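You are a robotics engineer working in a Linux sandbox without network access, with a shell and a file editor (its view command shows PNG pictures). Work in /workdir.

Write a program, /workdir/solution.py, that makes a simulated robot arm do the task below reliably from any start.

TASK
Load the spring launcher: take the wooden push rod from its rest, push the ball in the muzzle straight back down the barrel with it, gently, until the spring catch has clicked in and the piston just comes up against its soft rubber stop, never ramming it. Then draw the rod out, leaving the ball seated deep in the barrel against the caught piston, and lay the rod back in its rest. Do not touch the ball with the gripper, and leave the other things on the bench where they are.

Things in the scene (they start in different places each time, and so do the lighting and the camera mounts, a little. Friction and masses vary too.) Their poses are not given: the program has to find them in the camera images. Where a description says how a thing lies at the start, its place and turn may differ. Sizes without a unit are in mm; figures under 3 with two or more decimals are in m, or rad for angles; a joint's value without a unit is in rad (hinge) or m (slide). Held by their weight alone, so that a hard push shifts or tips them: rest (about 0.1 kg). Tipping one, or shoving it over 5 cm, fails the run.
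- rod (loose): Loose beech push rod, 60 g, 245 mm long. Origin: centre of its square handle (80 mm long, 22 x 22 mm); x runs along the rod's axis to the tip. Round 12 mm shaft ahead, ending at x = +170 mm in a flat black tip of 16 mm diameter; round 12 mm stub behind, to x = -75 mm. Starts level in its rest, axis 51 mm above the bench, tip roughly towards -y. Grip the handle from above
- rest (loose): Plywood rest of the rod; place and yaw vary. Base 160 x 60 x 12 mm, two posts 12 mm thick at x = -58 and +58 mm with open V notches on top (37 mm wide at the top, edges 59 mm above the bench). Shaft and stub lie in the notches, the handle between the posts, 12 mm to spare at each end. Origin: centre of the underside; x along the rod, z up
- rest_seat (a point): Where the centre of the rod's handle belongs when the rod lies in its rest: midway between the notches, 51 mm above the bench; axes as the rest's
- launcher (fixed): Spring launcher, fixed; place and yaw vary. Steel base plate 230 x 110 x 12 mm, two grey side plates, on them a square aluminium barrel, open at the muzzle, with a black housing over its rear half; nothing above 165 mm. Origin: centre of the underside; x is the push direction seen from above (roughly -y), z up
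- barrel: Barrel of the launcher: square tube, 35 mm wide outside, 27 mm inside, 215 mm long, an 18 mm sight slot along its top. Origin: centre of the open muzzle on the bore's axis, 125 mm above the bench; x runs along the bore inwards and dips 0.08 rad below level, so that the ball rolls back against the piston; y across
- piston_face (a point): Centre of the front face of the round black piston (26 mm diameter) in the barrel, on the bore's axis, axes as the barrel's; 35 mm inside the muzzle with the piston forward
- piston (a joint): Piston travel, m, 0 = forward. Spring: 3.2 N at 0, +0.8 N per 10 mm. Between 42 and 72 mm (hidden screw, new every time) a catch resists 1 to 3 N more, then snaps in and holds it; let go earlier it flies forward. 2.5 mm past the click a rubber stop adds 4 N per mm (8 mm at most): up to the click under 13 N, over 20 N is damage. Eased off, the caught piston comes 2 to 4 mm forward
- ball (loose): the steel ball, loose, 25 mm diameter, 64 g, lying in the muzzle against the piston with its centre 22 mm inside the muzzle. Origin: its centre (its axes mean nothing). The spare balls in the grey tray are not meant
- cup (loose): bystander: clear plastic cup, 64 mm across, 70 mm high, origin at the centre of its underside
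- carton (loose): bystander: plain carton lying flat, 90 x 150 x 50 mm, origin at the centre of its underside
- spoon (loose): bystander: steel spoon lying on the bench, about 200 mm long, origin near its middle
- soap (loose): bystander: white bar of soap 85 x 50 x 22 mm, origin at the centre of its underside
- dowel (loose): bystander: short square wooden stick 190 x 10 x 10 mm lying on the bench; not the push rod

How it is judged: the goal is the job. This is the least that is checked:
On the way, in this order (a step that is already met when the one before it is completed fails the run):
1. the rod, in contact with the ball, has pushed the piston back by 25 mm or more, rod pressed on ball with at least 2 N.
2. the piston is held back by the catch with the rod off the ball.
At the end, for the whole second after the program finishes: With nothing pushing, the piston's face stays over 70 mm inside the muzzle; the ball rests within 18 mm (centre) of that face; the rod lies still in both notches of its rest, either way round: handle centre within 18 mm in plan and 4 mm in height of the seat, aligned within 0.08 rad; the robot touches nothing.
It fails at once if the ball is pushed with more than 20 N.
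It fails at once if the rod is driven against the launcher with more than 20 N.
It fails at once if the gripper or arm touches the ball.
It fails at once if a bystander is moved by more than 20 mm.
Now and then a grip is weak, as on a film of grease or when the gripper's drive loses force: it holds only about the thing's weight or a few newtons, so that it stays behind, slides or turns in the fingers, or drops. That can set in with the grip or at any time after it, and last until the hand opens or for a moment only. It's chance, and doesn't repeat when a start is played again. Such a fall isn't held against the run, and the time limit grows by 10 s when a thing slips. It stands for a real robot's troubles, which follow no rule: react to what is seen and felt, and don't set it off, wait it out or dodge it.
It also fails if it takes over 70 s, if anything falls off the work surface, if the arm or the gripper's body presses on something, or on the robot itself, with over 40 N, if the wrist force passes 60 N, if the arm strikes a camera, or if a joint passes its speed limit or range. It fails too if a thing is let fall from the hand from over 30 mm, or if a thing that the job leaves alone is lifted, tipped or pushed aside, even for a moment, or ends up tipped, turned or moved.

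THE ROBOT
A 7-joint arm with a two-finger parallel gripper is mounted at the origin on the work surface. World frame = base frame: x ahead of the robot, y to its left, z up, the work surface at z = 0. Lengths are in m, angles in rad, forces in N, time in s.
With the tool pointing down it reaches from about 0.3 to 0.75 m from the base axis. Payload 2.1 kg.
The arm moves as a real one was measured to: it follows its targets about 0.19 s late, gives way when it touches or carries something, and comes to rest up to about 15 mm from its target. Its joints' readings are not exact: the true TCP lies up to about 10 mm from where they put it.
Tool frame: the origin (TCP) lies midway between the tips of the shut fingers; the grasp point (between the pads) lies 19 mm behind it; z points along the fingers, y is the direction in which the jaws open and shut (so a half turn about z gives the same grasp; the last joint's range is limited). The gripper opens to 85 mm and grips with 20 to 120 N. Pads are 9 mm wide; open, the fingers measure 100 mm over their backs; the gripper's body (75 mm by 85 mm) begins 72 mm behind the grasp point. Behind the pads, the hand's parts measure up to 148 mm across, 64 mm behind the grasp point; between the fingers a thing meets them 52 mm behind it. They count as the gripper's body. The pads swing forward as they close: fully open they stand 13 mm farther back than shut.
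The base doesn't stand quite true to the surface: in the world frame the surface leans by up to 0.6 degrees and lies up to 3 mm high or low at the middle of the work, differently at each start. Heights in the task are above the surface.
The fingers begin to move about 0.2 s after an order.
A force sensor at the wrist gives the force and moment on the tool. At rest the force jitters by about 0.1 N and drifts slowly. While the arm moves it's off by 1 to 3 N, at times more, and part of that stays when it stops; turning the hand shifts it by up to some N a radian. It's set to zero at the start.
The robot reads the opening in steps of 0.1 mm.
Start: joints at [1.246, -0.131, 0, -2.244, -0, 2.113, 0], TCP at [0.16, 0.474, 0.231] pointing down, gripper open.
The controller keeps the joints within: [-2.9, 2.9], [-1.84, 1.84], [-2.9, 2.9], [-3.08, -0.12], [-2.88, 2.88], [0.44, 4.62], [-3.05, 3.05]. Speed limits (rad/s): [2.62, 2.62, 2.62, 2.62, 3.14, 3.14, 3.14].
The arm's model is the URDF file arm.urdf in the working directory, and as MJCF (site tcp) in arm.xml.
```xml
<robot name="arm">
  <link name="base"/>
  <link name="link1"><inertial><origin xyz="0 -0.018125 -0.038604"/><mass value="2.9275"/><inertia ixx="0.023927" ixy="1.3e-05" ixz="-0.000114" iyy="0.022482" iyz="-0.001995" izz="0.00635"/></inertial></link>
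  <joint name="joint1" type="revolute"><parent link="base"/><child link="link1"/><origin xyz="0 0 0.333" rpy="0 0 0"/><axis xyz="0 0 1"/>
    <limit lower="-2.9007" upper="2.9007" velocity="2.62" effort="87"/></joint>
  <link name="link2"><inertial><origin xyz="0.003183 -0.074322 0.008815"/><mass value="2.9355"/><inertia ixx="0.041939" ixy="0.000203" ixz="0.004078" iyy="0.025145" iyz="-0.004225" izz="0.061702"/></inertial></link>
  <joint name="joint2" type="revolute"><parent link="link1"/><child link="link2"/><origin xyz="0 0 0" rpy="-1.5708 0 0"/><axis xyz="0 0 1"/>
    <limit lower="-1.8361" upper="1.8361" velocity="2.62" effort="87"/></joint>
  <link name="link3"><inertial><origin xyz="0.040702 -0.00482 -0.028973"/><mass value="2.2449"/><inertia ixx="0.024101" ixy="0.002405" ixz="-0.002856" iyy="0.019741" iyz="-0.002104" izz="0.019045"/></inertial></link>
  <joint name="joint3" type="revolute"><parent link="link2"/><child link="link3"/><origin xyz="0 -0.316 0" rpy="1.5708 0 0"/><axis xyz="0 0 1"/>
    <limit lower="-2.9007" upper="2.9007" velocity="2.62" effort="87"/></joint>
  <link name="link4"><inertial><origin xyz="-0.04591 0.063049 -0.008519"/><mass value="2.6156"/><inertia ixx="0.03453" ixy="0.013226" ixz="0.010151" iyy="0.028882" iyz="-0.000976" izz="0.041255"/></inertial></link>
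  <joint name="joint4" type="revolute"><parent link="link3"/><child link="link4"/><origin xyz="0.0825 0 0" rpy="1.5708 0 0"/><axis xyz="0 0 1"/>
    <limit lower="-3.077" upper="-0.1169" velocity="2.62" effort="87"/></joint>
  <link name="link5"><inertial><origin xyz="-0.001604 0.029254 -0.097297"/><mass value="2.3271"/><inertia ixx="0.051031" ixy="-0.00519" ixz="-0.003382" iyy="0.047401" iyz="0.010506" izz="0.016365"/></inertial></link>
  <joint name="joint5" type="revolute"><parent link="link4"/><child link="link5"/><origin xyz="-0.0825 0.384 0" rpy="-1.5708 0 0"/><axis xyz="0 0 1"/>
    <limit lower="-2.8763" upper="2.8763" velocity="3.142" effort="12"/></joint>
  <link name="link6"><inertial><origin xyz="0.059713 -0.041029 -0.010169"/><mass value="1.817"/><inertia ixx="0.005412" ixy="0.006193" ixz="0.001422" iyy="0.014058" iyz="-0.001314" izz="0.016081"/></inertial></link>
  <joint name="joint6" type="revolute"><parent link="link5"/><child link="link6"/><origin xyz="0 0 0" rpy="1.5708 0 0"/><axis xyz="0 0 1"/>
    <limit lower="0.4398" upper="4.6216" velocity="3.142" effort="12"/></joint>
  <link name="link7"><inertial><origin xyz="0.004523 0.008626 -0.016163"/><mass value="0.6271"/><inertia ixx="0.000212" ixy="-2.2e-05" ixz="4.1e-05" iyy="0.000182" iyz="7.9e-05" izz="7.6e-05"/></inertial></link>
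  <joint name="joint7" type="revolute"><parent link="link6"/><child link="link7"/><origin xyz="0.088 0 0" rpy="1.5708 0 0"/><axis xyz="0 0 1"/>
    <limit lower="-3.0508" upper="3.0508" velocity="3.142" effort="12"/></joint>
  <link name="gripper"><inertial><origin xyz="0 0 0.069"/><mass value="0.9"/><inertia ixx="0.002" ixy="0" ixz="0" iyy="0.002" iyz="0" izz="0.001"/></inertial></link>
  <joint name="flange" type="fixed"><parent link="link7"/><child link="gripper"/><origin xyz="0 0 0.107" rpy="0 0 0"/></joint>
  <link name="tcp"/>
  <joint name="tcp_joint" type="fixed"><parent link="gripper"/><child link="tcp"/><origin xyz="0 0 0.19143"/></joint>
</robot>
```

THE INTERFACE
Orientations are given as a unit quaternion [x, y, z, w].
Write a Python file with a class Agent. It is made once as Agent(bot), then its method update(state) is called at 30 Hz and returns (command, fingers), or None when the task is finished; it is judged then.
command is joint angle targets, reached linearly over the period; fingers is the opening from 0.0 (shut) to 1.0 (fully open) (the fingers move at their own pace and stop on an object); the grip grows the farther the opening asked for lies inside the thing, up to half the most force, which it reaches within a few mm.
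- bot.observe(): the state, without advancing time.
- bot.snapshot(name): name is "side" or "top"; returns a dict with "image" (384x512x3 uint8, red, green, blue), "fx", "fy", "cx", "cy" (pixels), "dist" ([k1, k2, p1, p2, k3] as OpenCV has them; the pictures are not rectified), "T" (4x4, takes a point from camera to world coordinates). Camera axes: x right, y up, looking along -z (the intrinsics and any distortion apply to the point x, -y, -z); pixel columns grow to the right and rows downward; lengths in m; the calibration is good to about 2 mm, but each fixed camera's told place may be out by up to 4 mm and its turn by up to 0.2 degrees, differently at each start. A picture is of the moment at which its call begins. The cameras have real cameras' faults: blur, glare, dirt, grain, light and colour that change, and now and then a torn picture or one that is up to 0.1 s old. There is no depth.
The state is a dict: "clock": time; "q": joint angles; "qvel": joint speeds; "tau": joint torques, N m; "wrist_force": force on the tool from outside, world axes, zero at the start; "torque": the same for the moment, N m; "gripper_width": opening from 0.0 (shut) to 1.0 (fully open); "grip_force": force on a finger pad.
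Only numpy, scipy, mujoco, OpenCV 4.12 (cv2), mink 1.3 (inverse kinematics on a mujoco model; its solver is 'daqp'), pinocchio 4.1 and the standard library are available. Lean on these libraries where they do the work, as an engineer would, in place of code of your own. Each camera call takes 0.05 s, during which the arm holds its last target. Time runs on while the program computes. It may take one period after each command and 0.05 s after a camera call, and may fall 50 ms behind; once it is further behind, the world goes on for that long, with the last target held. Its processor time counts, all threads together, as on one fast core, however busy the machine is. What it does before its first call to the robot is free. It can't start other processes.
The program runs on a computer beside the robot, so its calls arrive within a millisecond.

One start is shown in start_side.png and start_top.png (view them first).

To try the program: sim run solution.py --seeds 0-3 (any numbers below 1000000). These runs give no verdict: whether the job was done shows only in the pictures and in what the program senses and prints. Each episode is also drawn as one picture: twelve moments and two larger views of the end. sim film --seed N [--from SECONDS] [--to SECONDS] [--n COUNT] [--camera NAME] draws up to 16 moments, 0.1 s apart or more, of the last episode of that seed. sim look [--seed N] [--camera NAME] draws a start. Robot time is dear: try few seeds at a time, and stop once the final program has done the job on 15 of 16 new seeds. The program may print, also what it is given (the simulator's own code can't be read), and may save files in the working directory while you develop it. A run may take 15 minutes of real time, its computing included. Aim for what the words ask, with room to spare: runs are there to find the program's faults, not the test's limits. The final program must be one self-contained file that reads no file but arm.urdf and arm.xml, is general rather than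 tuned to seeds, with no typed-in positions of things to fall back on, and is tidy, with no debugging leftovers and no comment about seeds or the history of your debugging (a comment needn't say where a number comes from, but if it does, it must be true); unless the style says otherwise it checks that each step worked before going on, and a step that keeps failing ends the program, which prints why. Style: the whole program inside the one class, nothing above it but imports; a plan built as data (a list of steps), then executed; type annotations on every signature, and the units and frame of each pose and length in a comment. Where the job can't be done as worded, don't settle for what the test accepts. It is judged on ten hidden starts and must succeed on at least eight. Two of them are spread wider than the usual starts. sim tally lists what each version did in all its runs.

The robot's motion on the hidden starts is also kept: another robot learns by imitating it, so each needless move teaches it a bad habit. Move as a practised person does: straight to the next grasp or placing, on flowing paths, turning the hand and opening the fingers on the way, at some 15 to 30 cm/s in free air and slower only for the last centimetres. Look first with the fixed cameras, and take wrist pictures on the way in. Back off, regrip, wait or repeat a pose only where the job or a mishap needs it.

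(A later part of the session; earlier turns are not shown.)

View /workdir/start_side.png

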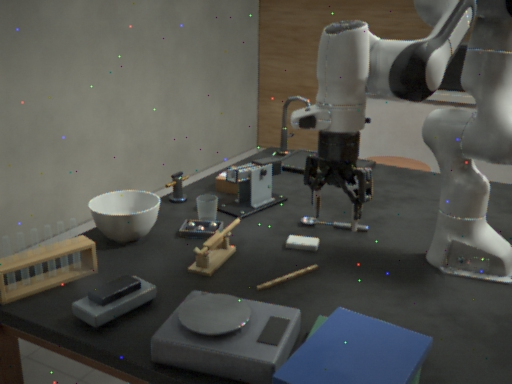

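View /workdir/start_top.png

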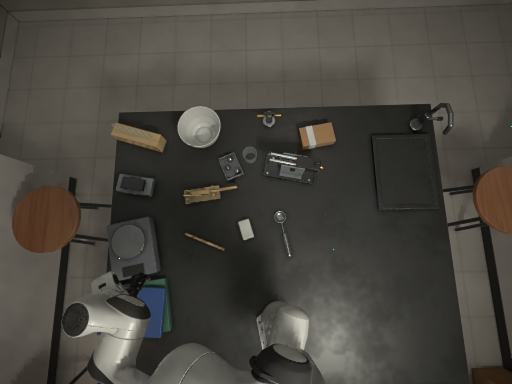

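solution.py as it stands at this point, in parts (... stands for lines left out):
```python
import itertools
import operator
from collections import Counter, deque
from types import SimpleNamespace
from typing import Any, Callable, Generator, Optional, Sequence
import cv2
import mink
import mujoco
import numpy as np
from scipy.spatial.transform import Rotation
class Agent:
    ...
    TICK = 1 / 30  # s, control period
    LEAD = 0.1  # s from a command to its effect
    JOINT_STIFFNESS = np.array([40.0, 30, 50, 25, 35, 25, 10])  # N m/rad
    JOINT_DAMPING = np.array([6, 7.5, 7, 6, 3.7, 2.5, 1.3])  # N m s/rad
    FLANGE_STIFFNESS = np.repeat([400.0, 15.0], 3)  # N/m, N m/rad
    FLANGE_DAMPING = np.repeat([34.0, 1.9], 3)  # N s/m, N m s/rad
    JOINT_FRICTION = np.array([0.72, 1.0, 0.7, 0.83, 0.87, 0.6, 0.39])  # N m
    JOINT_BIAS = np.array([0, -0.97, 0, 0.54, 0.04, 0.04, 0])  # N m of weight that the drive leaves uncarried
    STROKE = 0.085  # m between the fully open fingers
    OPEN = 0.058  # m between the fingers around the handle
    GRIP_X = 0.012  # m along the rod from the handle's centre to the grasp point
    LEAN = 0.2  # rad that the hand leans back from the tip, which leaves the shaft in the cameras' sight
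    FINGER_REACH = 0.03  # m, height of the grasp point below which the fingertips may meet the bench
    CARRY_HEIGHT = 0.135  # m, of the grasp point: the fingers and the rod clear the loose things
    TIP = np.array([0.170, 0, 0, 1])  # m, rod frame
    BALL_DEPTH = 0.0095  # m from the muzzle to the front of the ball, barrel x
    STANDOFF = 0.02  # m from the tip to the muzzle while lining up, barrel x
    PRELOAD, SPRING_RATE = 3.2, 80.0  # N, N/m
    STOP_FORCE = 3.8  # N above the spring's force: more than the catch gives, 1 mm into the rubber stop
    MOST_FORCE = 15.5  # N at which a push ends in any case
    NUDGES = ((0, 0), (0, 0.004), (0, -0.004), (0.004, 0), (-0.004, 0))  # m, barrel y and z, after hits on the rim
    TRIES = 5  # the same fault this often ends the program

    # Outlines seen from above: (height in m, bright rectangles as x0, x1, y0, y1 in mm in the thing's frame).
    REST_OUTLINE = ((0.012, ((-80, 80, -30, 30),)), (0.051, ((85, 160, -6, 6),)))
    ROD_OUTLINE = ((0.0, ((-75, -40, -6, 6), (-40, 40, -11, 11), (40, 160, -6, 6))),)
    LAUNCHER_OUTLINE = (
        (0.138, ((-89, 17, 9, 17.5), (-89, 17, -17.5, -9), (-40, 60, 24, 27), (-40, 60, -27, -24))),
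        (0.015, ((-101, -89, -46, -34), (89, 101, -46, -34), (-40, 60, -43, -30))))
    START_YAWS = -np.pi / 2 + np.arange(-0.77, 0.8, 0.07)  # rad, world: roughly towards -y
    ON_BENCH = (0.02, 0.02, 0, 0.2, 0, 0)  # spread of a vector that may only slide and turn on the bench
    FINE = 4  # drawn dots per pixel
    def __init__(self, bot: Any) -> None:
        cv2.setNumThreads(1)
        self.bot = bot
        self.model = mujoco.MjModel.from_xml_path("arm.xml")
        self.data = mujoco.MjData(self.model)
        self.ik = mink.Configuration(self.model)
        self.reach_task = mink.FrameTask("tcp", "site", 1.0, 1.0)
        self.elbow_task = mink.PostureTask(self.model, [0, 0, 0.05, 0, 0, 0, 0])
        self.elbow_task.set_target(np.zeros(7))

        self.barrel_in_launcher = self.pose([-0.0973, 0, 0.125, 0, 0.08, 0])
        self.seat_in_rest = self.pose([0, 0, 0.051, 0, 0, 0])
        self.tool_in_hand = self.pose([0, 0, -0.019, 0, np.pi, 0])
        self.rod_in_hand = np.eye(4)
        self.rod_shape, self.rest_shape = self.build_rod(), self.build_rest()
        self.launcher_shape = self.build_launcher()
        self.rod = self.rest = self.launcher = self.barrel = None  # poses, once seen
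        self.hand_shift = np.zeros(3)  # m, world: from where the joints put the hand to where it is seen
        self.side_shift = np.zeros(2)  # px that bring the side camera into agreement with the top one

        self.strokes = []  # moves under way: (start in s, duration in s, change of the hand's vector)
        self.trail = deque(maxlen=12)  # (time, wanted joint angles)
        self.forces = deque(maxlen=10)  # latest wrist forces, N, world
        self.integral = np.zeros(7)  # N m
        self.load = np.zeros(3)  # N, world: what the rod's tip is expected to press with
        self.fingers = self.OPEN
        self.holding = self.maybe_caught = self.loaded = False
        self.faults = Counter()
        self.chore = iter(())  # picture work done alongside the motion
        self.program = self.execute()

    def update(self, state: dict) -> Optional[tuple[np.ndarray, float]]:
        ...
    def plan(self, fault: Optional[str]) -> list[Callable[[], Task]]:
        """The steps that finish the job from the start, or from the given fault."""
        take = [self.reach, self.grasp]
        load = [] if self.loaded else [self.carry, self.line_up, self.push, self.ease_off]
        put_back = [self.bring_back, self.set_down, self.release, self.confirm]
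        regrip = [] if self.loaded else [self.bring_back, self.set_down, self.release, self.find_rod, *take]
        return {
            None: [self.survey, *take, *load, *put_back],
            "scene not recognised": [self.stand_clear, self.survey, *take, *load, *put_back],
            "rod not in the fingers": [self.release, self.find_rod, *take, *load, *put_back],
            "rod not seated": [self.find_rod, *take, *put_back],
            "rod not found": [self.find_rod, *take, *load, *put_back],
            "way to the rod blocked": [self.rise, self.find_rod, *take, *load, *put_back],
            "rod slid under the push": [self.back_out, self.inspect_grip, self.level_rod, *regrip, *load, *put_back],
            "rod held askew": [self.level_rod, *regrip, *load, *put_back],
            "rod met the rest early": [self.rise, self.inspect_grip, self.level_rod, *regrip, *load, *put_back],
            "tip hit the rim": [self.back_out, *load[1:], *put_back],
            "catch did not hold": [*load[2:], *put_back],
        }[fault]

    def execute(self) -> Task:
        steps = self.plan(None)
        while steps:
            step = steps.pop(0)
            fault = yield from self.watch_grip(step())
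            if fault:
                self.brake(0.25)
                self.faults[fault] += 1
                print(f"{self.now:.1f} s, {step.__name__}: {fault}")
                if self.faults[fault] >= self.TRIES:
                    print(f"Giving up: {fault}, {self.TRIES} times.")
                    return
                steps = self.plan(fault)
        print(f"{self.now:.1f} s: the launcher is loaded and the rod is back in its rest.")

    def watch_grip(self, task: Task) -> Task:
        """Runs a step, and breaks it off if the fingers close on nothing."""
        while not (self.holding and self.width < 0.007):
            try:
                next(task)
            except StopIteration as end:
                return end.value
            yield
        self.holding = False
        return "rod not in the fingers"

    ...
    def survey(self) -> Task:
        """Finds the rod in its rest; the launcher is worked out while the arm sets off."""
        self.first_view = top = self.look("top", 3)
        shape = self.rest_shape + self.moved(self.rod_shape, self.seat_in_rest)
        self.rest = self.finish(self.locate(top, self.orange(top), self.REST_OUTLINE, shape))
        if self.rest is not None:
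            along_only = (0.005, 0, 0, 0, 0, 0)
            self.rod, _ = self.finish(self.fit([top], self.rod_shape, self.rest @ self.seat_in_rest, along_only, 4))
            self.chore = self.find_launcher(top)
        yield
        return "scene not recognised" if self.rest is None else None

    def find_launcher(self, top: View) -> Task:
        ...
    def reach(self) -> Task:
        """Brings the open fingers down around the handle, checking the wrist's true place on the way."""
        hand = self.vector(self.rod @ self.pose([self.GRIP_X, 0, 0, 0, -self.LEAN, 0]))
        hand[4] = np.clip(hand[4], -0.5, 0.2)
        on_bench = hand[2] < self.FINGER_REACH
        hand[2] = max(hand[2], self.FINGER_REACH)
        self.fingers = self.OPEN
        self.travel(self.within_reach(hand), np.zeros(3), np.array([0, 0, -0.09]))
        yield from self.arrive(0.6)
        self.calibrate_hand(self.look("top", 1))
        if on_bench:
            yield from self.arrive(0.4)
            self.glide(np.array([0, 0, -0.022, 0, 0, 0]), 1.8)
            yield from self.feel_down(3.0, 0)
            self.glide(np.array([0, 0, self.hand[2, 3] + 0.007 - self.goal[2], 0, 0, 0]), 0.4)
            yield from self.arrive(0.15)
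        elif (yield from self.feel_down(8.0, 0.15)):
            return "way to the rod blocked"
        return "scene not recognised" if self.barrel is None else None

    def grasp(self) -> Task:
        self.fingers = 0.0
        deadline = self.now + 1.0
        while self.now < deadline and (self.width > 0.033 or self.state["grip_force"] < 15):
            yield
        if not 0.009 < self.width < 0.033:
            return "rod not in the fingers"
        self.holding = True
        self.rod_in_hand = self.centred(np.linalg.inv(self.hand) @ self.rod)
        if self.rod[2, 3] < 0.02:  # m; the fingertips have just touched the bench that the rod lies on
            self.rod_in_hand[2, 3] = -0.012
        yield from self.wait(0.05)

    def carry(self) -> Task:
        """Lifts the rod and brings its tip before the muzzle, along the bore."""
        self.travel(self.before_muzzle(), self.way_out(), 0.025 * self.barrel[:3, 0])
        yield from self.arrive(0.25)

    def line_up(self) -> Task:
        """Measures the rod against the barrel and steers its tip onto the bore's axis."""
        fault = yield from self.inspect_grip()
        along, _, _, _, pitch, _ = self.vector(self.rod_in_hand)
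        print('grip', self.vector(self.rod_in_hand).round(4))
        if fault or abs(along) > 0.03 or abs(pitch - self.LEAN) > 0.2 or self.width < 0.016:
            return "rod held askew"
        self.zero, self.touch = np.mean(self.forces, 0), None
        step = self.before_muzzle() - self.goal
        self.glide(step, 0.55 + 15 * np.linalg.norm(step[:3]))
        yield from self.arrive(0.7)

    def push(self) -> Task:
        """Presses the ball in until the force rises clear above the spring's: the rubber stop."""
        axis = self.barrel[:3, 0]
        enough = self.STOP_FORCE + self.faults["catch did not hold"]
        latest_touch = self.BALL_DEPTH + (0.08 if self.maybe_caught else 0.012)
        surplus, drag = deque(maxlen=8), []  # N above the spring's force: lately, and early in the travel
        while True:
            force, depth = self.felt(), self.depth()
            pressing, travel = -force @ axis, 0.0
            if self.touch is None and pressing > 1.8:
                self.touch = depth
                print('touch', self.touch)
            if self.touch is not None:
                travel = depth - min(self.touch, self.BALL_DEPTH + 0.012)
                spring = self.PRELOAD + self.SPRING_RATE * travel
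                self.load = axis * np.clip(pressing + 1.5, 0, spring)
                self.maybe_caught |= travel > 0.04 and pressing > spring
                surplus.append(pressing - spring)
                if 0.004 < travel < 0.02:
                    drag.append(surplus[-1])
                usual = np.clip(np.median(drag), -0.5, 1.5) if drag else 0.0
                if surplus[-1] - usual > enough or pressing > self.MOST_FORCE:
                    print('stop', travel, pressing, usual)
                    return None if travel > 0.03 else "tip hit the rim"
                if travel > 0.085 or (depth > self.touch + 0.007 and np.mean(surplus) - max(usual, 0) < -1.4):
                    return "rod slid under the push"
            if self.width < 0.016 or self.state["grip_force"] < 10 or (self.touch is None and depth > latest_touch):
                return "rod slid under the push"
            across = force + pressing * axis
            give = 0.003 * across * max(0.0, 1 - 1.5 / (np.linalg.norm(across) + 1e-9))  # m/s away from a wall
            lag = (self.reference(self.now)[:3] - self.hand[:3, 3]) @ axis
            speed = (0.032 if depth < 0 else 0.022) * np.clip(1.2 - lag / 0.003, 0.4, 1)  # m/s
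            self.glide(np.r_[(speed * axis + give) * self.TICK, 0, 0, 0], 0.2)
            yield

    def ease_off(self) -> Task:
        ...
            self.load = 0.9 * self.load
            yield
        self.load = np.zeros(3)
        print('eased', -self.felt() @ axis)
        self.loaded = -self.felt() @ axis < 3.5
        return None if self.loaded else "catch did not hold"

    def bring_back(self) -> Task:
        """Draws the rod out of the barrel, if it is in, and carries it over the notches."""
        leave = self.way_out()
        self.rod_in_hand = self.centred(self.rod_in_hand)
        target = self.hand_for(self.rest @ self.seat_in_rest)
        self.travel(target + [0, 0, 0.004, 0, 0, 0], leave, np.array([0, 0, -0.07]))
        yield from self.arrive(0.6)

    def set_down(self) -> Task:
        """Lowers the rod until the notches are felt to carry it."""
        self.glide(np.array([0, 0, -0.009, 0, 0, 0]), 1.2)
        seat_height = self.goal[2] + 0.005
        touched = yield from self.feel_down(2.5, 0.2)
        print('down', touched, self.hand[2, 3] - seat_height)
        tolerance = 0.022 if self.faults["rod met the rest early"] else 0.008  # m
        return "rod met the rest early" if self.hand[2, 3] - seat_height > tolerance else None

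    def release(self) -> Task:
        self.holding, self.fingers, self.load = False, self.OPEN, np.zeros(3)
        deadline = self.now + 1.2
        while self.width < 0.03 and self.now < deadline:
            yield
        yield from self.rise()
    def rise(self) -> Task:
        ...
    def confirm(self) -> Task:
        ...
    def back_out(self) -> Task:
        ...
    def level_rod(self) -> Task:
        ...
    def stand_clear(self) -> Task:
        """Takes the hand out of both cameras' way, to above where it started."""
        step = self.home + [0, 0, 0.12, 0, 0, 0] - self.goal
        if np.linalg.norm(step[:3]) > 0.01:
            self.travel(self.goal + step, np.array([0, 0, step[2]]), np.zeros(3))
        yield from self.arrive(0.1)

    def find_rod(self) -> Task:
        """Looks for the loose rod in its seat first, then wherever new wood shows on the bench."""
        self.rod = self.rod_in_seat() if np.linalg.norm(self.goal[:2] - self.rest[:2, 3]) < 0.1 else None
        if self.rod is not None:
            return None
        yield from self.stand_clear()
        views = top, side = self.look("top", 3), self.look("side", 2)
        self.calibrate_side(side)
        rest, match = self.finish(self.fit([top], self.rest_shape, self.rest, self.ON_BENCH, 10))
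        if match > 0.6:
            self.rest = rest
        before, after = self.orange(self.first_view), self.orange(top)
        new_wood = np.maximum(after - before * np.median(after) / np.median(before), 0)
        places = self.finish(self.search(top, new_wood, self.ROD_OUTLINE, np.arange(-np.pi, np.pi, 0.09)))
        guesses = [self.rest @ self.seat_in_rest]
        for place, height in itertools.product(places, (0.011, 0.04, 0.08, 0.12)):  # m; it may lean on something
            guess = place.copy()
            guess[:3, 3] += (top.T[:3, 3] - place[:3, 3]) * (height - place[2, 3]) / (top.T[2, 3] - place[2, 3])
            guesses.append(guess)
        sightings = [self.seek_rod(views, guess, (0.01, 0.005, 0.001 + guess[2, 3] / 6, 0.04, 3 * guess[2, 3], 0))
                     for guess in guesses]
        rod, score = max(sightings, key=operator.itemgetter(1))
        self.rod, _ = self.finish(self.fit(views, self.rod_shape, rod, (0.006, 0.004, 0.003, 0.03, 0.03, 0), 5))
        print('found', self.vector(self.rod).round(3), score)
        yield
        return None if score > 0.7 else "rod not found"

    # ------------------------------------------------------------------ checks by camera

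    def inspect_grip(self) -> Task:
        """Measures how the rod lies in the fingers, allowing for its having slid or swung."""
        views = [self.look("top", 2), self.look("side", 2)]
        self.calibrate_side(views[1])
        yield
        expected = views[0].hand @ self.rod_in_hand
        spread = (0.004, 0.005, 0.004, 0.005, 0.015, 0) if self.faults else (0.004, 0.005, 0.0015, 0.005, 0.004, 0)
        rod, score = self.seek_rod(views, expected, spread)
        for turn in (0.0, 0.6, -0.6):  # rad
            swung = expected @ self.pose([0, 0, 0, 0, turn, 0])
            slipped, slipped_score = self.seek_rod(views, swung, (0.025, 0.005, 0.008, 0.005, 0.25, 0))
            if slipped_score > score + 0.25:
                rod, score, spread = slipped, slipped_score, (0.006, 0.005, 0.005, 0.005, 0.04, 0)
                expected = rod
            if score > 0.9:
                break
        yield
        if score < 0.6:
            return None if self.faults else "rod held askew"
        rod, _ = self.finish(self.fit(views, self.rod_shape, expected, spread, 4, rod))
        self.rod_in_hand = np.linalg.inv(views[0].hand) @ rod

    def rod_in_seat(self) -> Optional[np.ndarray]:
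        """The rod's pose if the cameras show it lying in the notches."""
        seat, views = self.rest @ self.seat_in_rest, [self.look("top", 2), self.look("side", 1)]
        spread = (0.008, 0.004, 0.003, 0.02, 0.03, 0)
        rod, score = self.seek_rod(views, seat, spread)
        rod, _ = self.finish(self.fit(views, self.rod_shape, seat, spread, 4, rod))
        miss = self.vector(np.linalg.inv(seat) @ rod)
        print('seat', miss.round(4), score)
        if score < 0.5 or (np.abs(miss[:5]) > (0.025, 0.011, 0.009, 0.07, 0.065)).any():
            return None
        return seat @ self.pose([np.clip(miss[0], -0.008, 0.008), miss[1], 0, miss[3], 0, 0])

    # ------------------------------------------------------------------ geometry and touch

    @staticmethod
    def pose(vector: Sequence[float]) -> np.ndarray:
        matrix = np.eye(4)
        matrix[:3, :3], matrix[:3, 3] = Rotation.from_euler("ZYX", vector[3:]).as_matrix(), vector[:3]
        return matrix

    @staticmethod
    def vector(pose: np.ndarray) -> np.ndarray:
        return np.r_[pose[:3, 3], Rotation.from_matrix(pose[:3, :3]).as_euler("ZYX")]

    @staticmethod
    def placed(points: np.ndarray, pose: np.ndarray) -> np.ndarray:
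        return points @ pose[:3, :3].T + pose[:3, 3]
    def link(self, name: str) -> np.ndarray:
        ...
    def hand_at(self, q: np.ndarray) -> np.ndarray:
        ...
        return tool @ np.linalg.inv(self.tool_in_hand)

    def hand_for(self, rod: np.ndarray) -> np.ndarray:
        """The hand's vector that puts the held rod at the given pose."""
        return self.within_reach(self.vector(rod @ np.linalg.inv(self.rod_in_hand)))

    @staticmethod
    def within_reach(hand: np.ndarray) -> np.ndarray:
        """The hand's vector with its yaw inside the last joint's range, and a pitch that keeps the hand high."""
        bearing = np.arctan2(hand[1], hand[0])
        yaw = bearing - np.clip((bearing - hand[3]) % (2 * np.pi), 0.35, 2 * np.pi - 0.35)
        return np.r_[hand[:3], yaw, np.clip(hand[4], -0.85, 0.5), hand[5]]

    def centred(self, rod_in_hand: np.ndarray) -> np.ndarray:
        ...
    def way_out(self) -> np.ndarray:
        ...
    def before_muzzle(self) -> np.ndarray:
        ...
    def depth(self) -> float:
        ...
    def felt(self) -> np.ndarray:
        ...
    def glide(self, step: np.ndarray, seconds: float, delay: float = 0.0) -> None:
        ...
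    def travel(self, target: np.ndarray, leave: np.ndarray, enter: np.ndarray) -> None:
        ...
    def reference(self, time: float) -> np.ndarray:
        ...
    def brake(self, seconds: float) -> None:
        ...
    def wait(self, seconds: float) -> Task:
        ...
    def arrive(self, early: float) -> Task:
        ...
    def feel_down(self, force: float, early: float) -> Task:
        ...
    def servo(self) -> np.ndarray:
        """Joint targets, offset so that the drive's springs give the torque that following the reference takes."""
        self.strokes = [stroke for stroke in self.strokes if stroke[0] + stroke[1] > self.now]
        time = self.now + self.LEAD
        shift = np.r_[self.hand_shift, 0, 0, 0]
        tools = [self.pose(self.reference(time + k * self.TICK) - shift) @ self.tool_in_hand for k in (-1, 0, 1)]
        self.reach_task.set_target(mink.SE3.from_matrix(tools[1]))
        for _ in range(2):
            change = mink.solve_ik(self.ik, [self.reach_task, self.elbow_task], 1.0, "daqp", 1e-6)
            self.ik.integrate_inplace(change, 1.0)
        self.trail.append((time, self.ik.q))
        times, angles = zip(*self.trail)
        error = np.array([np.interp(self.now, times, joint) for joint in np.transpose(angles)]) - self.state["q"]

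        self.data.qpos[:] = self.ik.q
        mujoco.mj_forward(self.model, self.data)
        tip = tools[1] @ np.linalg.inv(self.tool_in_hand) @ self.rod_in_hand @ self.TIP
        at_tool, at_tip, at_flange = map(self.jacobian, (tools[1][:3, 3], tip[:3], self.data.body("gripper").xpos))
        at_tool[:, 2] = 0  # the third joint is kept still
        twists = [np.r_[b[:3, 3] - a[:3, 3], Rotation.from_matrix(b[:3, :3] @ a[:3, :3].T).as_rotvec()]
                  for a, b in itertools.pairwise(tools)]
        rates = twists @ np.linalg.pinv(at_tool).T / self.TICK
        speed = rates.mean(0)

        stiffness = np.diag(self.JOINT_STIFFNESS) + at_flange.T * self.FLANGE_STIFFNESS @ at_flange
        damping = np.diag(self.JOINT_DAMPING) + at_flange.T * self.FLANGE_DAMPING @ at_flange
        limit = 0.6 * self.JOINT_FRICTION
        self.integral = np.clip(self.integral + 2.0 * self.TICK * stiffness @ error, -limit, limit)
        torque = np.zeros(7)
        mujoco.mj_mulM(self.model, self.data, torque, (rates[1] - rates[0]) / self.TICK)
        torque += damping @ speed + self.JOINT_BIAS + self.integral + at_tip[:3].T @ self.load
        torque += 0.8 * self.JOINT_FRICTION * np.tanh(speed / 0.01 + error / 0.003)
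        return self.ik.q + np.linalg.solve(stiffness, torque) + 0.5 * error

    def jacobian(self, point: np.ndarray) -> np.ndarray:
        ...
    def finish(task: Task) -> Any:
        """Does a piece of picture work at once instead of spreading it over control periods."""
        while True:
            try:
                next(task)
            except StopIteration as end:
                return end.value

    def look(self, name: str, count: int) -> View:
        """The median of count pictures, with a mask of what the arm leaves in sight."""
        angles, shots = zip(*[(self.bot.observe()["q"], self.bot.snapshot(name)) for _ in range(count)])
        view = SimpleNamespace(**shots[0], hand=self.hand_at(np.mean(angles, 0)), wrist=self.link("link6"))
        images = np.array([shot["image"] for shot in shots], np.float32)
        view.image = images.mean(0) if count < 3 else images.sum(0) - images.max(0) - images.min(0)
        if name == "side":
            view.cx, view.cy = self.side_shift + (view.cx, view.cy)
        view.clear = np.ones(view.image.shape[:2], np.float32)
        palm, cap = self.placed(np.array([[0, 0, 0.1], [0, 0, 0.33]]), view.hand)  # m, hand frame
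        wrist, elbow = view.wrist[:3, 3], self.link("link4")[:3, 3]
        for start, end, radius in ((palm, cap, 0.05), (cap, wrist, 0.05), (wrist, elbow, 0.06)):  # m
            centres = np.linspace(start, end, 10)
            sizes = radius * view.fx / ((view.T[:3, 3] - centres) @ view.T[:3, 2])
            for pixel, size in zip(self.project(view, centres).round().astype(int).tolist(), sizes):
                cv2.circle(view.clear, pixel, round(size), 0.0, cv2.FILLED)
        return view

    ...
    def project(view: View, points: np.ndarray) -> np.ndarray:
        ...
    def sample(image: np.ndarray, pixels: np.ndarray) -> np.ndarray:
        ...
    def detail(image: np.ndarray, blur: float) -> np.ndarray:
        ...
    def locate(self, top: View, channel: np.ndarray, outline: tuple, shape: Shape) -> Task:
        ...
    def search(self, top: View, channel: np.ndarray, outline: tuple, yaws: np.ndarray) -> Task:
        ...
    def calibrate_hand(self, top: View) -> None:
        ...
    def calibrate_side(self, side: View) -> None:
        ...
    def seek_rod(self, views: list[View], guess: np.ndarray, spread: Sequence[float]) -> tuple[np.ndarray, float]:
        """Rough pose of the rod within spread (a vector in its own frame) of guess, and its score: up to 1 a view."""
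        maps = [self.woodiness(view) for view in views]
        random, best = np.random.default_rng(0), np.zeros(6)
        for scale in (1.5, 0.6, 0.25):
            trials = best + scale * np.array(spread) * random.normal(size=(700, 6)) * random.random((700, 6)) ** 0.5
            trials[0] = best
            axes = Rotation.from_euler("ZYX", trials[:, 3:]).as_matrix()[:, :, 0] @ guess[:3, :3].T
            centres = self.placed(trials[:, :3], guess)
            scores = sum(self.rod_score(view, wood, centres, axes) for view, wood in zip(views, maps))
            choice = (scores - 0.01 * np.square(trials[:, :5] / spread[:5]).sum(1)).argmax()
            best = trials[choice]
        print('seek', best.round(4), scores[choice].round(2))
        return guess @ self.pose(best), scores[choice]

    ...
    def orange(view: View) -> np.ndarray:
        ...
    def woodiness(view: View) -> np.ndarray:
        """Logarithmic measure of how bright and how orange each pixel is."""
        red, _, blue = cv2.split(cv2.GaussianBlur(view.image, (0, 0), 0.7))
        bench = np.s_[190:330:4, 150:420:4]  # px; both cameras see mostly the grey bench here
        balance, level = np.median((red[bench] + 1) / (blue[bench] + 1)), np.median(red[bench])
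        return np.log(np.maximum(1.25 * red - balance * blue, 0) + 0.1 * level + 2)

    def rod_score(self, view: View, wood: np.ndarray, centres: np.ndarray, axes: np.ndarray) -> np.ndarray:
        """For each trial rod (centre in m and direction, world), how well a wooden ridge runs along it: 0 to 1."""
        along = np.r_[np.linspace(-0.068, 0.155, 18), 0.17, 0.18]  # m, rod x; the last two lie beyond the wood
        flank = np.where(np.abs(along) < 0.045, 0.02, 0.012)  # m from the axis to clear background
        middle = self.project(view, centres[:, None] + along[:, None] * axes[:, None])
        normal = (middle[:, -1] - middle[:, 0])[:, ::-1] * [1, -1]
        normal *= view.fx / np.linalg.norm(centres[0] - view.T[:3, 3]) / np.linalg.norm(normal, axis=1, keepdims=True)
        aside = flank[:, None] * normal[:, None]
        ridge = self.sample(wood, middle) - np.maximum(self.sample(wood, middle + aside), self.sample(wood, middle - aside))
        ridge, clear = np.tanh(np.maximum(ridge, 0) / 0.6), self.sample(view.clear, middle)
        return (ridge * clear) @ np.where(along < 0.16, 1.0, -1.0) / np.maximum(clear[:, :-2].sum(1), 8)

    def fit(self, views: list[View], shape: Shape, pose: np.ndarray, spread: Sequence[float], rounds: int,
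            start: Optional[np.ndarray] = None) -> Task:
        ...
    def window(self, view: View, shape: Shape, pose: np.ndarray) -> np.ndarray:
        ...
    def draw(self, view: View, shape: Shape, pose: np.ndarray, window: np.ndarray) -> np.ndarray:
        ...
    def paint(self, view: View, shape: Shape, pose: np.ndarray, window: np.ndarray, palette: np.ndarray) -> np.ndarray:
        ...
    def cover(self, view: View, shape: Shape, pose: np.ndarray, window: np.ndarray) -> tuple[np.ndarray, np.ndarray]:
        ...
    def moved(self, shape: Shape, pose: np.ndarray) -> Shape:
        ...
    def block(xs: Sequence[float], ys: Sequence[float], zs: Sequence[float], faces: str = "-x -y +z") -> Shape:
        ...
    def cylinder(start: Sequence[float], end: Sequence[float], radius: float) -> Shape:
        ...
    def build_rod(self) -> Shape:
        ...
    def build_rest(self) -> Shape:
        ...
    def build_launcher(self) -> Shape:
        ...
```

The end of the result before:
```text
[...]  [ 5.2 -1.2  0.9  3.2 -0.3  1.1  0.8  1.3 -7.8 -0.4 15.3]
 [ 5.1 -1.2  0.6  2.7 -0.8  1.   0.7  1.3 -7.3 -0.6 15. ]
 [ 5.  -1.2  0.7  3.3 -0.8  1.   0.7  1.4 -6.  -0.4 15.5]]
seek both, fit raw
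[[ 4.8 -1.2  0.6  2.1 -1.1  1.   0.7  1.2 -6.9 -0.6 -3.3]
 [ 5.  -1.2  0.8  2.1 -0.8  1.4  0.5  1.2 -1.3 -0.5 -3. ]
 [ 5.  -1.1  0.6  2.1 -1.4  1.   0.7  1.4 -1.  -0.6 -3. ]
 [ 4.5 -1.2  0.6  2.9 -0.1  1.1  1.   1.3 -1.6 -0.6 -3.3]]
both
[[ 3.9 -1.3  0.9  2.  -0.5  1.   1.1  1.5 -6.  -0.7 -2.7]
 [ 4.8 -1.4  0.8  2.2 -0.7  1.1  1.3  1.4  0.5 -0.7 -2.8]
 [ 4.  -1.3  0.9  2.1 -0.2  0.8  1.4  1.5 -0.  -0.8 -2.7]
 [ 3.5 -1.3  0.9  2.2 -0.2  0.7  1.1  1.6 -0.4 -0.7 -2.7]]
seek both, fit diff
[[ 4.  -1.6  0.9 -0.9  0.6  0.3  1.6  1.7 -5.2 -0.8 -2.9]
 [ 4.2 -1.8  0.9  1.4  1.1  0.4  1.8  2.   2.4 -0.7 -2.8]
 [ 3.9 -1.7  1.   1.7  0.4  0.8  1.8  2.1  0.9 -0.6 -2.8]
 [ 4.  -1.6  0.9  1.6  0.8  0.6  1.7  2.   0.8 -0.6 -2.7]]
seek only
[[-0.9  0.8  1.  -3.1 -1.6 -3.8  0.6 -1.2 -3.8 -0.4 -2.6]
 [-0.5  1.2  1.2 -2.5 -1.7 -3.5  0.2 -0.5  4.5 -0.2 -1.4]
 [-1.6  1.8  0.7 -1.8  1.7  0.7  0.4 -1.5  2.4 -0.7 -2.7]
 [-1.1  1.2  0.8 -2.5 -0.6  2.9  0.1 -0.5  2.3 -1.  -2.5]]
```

```bash
cd /workdir; cat > dev/e6.py <<'E'
exec(open('dev/e1.py').read())
rep('''            "tip hit the rim": [self.back_out, *load[1:], *put_back],''','''            "tip hit the rim": [self.back_out, *load[1:], *put_back],
            "tip keeps hitting the rim": [self.back_out, *regrip, *load, *put_back],''')
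rep('''                    return None if travel > 0.03 else "tip hit the rim"
''','''                    if travel > 0.03:
                        return None
                    return "tip keeps hitting the rim" if self.slip_seen else "tip hit the rim"
''')
rep("((0, 0), (0, 0.004), (0, -0.004), (0.004, 0), (-0.004, 0))  # m, barrel y and z, after hits on the rim","((0, 0), (0, 0.003), (0, -0.005), (0.004, 0.006), (-0.004, 0))  # m, barrel y and z, after hits on the rim")
rep('''            try:
                next(task)
            except StopIteration as end:
                return end.value
            yield
''','''            self.doubt |= self.holding and self.state["grip_force"] < self.FIRM
            try:
                next(task)
            except StopIteration as end:
                return end.value
            yield
''')
rep("                self.brake(0.25)\n","                self.brake(0.25)\n                self.doubt = True\n")
rep("self.holding = self.maybe_caught = self.loaded = False","""self.holding = self.maybe_caught = self.loaded = False
        self.doubt = self.slip_seen = False  # the rod may have moved in the fingers; it was seen to have
        self.backdrops = [None, None]  # side pictures without the rod before the muzzle""")
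rep("    GRIP_X =","    FIRM = 35.0  # N on a pad; less is a weak grip\n    GRIP_X =")
rep('''            self.chore = self.find_launcher(top)
''','''            self.backdrops[0] = self.look("side", 2).image
            self.chore = self.find_launcher(top)
''')
rep("self.fingers = self.OPEN\n        self.travel(self.within","self.fingers = 0.8 * self.OPEN if on_bench else self.OPEN\n        self.travel(self.within")
rep("self.feel_down(8.0, 0.15)","self.feel_down(8.0, 0.3)")
rep("+ 0.007 - self.goal[2], 0, 0, 0]), 0.4)\n            yield from self.arrive(0.15)","+ 0.005 - self.goal[2], 0, 0, 0]), 0.4)\n            yield from self.arrive(0.2)")
body('grasp','''
    def grasp(self) -> Task:
        self.fingers = 0.0
        deadline = self.now + 1.0
        yield from self.wait(0.25)
        self.backdrops[1] = self.look("side", 2).image
        while self.now < deadline and (self.width > 0.033 or self.state["grip_force"] < self.FIRM):
            yield
        if not 0.009 < self.width < 0.033:
            return "rod not in the fingers"
        self.rod_in_hand = self.centred(np.linalg.inv(self.hand) @ self.rod)
        if self.rod[2, 3] < 0.012:  # m; the fingertips have just touched the bench that the rod lies on
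            self.rod_in_hand[2, 3] = -0.011
        self.holding, self.slip_seen = True, False
        self.doubt = np.linalg.norm(self.rod[:3, 3] - (self.rest @ self.seat_in_rest)[:3, 3]) > 0.015
''')
rep('''        if fault or abs(along) > 0.03 or abs(pitch - self.LEAN) > 0.2 or self.width < 0.016:
''','''        weak = self.state["grip_force"] < self.FIRM
        if not seen or weak or abs(along) > 0.03 or abs(pitch - self.LEAN) > 0.22 or self.width < 0.016:
''')
rep("fault = yield from self.inspect_grip()","seen = yield from self.measure_grip()")
rep(''' or self.state["grip_force"] < 10 or''',' or')
body('bring_back','''
    def bring_back(self) -> Task:
        """Draws the rod out of the barrel, if it is in, and carries it over the notches."""
        leave = self.way_out()
        self.rod_in_hand = self.centred(self.rod_in_hand)
        held_at = np.linalg.inv(self.rod_in_hand)[0, 3]  # m, rod x; the fingers must pass the post at 0.058
        aside = np.clip(0.038 - held_at, -0.009, 0) if held_at < 0.058 else np.clip(0.078 - held_at, 0, 0.009)
        target = self.hand_for(self.rest @ self.seat_in_rest @ self.pose([aside, 0, 0.004, 0, 0, 0]))
        self.travel(target, leave, np.array([0, 0, min(target[2] - self.goal[2] - leave[2], -0.07)]))
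        yield from self.arrive(0.6)
''')
body('set_down','''
    def set_down(self) -> Task:
        """Lowers the rod until the notches are felt to carry it; on a second try, hard enough to swing it level."""
        force, tolerance = (7.0, 0.025) if self.faults["rod met the rest early"] else (2.5, 0.013)  # N, m
        seat_height = self.goal[2] - 0.004
        self.glide(np.array([0, 0, -0.009, 0, 0, 0]), 1.2)
        touched = yield from self.feel_down(force, 0.2)
        print('down', touched, self.hand[2, 3] - seat_height)
        return "rod met the rest early" if self.hand[2, 3] - seat_height > tolerance else None
''')
body('level_rod','''
    def inspect_grip(self) -> Task:
        """If the rod has swung in the fingers, lifts its tip clear of the bench and turns the hand to level it."""
        yield from self.measure_grip()
        rod = self.pose(self.goal) @ self.rod_in_hand
        if abs(self.vector(rod)[4]) > 0.2:
            level = self.goal + [0, 0, max(0.11 - (rod @ self.TIP)[2], 0), 0, -self.vector(rod)[4], 0]
            step = self.within_reach(level) - self.goal
            self.glide(step, 0.9 + abs(step[4]))
            yield from self.arrive(0.4)
''')
s=s.replace("self.inspect_grip, self.level_rod,","self.inspect_grip,").replace('[self.level_rod, *regrip','[self.level_rod, *regrip')
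rep('''    def inspect_grip(self) -> Task:
        """If the rod has swung in the fingers, lifts its tip clear of the bench and turns the hand to level it."""
        yield from self.measure_grip()
''','''    def inspect_grip(self) -> Task:
        yield from self.measure_grip()
        yield from self.level_rod()

    def level_rod(self) -> Task:
        """If the rod has swung in the fingers, lifts its tip clear of the bench and turns the hand to level it."""
''')
a=s.index('    def inspect_grip(self) -> Task:\n        """Measures how');b=s.index('    def rod_in_seat')
s=s[:a]+'''    def measure_grip(self) -> Task:
        """Measures how the rod lies in the fingers; returns whether it was seen.

        While the grip holds, the arm knows the rod's height and tilt better than the side camera does, so the
        side pictures are used for these only when they show that the rod has slipped.
        """
        top, side = self.look("top", 2), self.look("side", 2)
        self.calibrate_side(side)
        yield
        views = [top, side, self.without_backdrop(side)]
        expected = top.hand @ self.rod_in_hand
        firm, loose = (0.004, 0.005, 0, 0.005, 0, 0), (0.005, 0.005, 0.002, 0.005, 0.08, 0)
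        rod, score = self.seek_rod(views, expected, firm)
        sightings = [self.seek_rod(views, expected, loose)]
        if sightings[0][1] < 1.2:
            sightings += [self.seek_rod(views, expected @ self.pose([0, 0, 0, 0, swing, 0]),
                                        (0.02, 0.005, 0.006, 0.005, 0.2, 0)) for swing in (0, 0.5, 1, -0.5)]
        slipped, slipped_score = max(sightings, key=operator.itemgetter(1))
        yield
        print('scores', score, slipped_score, self.doubt)
        if max(score, slipped_score) < 0.7:
            return False
        if slipped_score > score + (0.12 if self.doubt else 0.35):
            self.slip_seen = True
            rod, _ = self.finish(self.fit(views, self.rod_shape, slipped, loose, 4))
        else:
            rod, _ = self.finish(self.fit([top], self.rod_shape, expected, firm, 4, rod))
        self.rod_in_hand = np.linalg.inv(top.hand) @ rod
        return True

'''+s[b:]
body('find_rod','''
    def find_rod(self) -> Task:
        """Looks for the loose rod in its seat first, then anywhere on the bench."""
        self.rod = self.rod_in_seat() if np.linalg.norm(self.goal[:2] - self.rest[:2, 3]) < 0.1 else None
        if self.rod is None:
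            yield from self.stand_clear()
            top, side = self.look("top", 3), self.look("side", 2)
            self.calibrate_side(side)
            rest, match = self.finish(self.fit([top], self.rest_shape, self.rest, self.ON_BENCH, 10))
            if match > 0.6:
                self.rest = rest
            self.rod = self.rod_in_seat()
            if self.rod is None:
                self.rod = self.rod_on_bench(top, side)
        yield
        return "rod not found" if self.rod is None else None
''')
rep('''    # ------------------------------------------------------------------ geometry and touch''','''    def rod_on_bench(self, top: View, side: View) -> Optional[np.ndarray]:
        """The pose of a fallen rod, flat or leaning on something, found where there was no wood at the start."""
        before, after = self.orange(self.first_view), self.orange(top)
        new_wood = np.maximum(after - before * np.median(after) / np.median(before), 0)
        places = self.finish(self.search(top, new_wood, self.ROD_OUTLINE, np.arange(-np.pi, np.pi, 0.09)))
        guesses = [self.rest @ self.seat_in_rest]
        for place, height in itertools.product(places, (0.011, 0.04, 0.08, 0.12)):  # m
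            guess = place.copy()
            guess[:3, 3] += (top.T[:3, 3] - place[:3, 3]) * height / top.T[2, 3]
            guesses.append(guess)
        views = [top, side, self.without_backdrop(side)]
        sightings = [self.seek_rod(views, guess, (0.01, 0.005, guess[2, 3] / 5, 0.04, 3 * guess[2, 3], 0))
                     for guess in guesses]
        rod, score = max(sightings, key=operator.itemgetter(1))
        spread = (0.006, 0.004, 0.003, 0.03, 0.03, 0)
        x, y, z, yaw, pitch, _ = self.vector(self.finish(self.fit(views, self.rod_shape, rod, spread, 5))[0])
        print('found', np.round([x, y, z, yaw, pitch], 3), score)
        if z < 0.02 and abs(pitch) < 0.09:
            z, pitch = 0.011, 0.0
        return self.pose([x, y, z, yaw, pitch, 0]) if score > 0.8 else None

    # ------------------------------------------------------------------ geometry and touch''')
body('within_reach','''
    def within_reach(self, hand: np.ndarray) -> np.ndarray:
        """The hand's vector with its yaw inside the last joint's range, leaning no farther than the arm reaches."""
        bearing = np.arctan2(hand[1], hand[0])
        yaw = bearing - np.clip((bearing - hand[3]) % (2 * np.pi), 0.35, 2 * np.pi - 0.35)
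        for pitch in np.linspace(np.clip(hand[4], -0.8, 0.5), 0, 17):
            wrist = self.placed(np.array([0, 0, 0.279]), self.pose([*hand[:3], yaw, pitch, 0]))  # m, world
            if np.linalg.norm(wrist - self.model.body("link1").pos) < self.ARM_REACH:
                break
        return np.r_[hand[:3], yaw, pitch, hand[5]]
''')
rep("    @staticmethod\n    def within_reach","    def within_reach")
rep("\n    STROKE =","    ARM_REACH = 0.785  # m from the shoulder to the last joint's axis, with the elbow still bent\n\n    STROKE =")
rep("        self.data = mujoco","        self.model.joint(\"joint4\").range[1] = -0.6  # rad; keeps the elbow from straightening\n        self.data = mujoco")
rep("rates = twists @ np.linalg.pinv(at_tool).T / self.TICK","rates = twists @ np.linalg.solve(at_tool @ at_tool.T + 2e-4 * np.eye(6), at_tool) / self.TICK")
rep("return self.ik.q + np.linalg.solve(stiffness, torque) + 0.5 * error","return self.ik.q + np.clip(np.linalg.solve(stiffness, torque) + 0.5 * error, -0.3, 0.3)")
rep("maps = [self.woodiness(view) for view in views]\n        random, best = np.random.default_rng(0), np.zeros(6)","random, best, free = np.random.default_rng(0), np.zeros(6), np.flatnonzero(spread)")
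rep("sum(self.rod_score(view, wood, centres, axes) for view, wood in zip(views, maps))","sum(self.rod_score(view, centres, axes) for view in views)")
rep("np.square(trials[:, :5] / spread[:5])","np.square(trials[:, free] / np.take(spread, free))")
rep("def rod_score(self, view: View, wood: np.ndarray, centres","def rod_score(self, view: View, centres")
rep("        ridge = self.sample(wood, middle) - np.maximum(self.sample(wood, middle + aside), self.sample(wood, middle - aside))","""        if view.marks is None:
            view.marks = self.woodiness(view)
        on, left, right = (self.sample(view.marks, middle + k * aside) for k in (0, -1, 1))
        ridge = on - np.maximum(left, right)""")
rep('wrist=self.link("link6"))','wrist=self.link("link6"), marks=None)')
rep('''    @staticmethod
    def project(''','''    def without_backdrop(self, side: View) -> View:
        """A copy of a side view that shows only what is new since the earlier pictures, such as the rod."""
        changes = np.log(side.image + 30) - np.log(np.array(self.backdrops) + 30)
        changes -= np.median(changes[:, 140:300:4, 150:400:4], (1, 2), keepdims=True)  # the light's drift
        first, second = (cv2.GaussianBlur(cv2.cvtColor(np.abs(c), cv2.COLOR_RGB2GRAY), (0, 0), 4) for c in changes)
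        image = 100 * np.where((first < second)[..., None], *changes)
        smooth = cv2.GaussianBlur(image, (0, 0), 0.8) + 128
        red, green, blue = cv2.split(smooth - cv2.medianBlur(np.clip(smooth, 0, 255).astype(np.uint8), 15))
        marks = np.hypot((red + green + blue) / 3, 1.4 * (red - blue)) / 40
        return SimpleNamespace(**{**vars(side), "image": image, "marks": marks})

    @staticmethod
    def project(''')
save()
E
python dev/e6.py; cd dev; cat > t4.py <<'E'
exec(open('t3.py').read().split('W0=')[0])
for k,a,top,side,_,T in C:
    L,P,V=run(k);sd=[i for i in range(len(P)) if P[i][0]=='side'];n0=2 if 5<=k<=12 else 1
    bg=[P[i][2]['image'].astype(np.float32) for i in sd[:n0]];j=sd[n0]
    if k==18: bg=[load(15)['side'][0]['image'].astype(np.float32)];j=sd[0]
    a.backdrops=[bg[0],bg[-1]];a.launcher=V['launcher'];out=[]
    for dp in (0,.015,.04,.07,.15,.5):
        a.bot.P=P[j-2:];a.rod_in_hand=np.linalg.inv(top.hand)@T@a.pose([.003,.002,0,0,-dp,0]);o=io.StringIO();t=time.process_time()
        with contextlib.redirect_stdout(o): a.finish(a.measure_grip())
        t=time.process_time()-t;sc=[float(x) for x in o.getvalue().split('scores')[1].split()[:2]]
        e=(np.linalg.inv(T)@top.hand@a.rod_in_hand@a.TIP-a.TIP)*1e3;out.append('%.2f+%.2f (%4.1f %4.1f %5.1f)'%(sc[0],sc[1]-sc[0],*e[:3]))
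        if dp==0:t0=t
    print(k,' | '.join(out),round(t0,2))
E
OMP_NUM_THREADS=1 python t4.py
```

```text
3 1.88+0.22 ( 5.6  1.4  -0.0) | 1.85+0.25 ( 5.2  1.1   2.6) | 1.67+0.40 ( 4.9  0.8   3.0) | 1.41+0.70 ( 6.4  1.0   2.0) | 0.93+1.14 ( 4.9  0.8   4.7) | 0.85+1.33 ( 7.0  1.0   1.8) 0.18
4 1.94+-0.02 (-1.6 -1.5   0.0) | 1.90+0.02 (-2.1 -2.0   2.5) | 1.72+0.21 (-3.0 -2.8   6.6) | 1.37+0.55 (-1.8 -1.1  -1.4) | 1.07+0.86 (-1.6 -1.2  -1.2) | 0.36+1.61 (32.4 -1.6  -1.4) 0.16
5 2.48+0.01 ( 1.5 -0.3   0.0) | 2.45+0.04 ( 1.3 -0.5   2.5) | 2.24+0.25 ( 0.8 -0.9   6.7) | 1.86+0.63 ( 0.6 -0.3   0.7) | 1.42+1.07 ( 0.8 -0.3   0.6) | 0.98+0.27 (-15.1 -8.4  83.0) 0.17
6 1.98+0.03 ( 1.3  1.5  -0.0) | 1.92+0.09 ( 0.9  1.0   2.5) | 1.71+0.32 ( 0.7  0.3   6.7) | 1.47+0.55 (-0.4  1.2   2.5) | 1.09+0.93 (-0.7  1.3   2.7) | 0.87+1.13 (-0.0  1.0   2.7) 0.16
7 1.43+0.05 (-0.3  0.1  -0.0) | 1.42+0.06 (-0.8 -0.4   2.5) | 1.34+0.15 (-1.7 -1.1   6.6) | 1.14+0.33 (-1.5 -2.2  11.6) | 0.99+0.47 ( 2.3  0.3  -0.7) | 0.50+1.00 ( 2.8  0.2  -1.1) 0.17
8 1.32+0.12 ( 0.9  0.8  -0.0) | 1.32+0.11 ( 0.4  0.3   2.5) | 1.23+0.19 (-0.6 -0.7   6.7) | 1.14+0.36 ( 1.8  0.3   0.7) | 1.01+0.41 ( 1.0  0.2   0.9) | 0.63+0.87 ( 8.1 -0.0   0.7) 0.16
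9 1.74+0.06 ( 0.5  0.7  -0.0) | 1.72+0.08 ( 0.3  0.2   2.5) | 1.61+0.20 (-0.9 -0.6   6.6) | 1.34+0.44 ( 1.0  0.6   1.3) | 0.90+0.90 ( 1.6  0.4   1.5) | 0.48+1.34 (16.9  1.2  -1.2) 0.18
10 2.11+0.01 ( 0.1  0.2   0.0) | 2.06+0.06 ( 0.1 -0.2   2.5) | 1.88+0.24 (-0.1 -1.0   6.7) | 1.53+0.59 (-0.4 -0.0   0.8) | 1.24+0.87 (-0.7  0.2   0.7) | 0.63+0.81 ( 1.5 -2.0  11.6) 0.16
11 1.53+0.05 ( 0.1 -0.4  -0.0) | 1.55+0.02 (-0.4 -0.8   2.5) | 1.57+0.00 (-1.5 -1.1   6.6) | 1.45+0.12 (-2.8 -1.6  11.5) | 1.43+0.13 (-6.4 -2.8  24.3) | 1.10+0.17 (-20.9 -7.2  79.8) 0.14
12 2.30+0.04 (-0.0 -1.0   0.0) | 2.26+0.08 ( 0.0 -1.5   2.5) | 2.09+0.26 (-0.2 -2.3   6.7) | 1.75+0.59 ( 0.5 -0.6  -0.6) | 1.32+1.02 ( 0.7 -0.5  -0.7) | 0.68+1.66 ( 0.7 -0.6  -0.6) 0.17
18 1.48+0.08 ( 0.9  1.1   0.0) | 1.46+0.10 ( 0.3  0.5   2.5) | 1.35+0.22 (-1.5 -0.4   6.6) | 1.26+0.31 (-2.4 -1.6  11.5) | 1.10+0.46 ( 5.4  1.2  -2.6) | 0.55+1.05 ( 7.3  1.4  -3.3) 0.17
```

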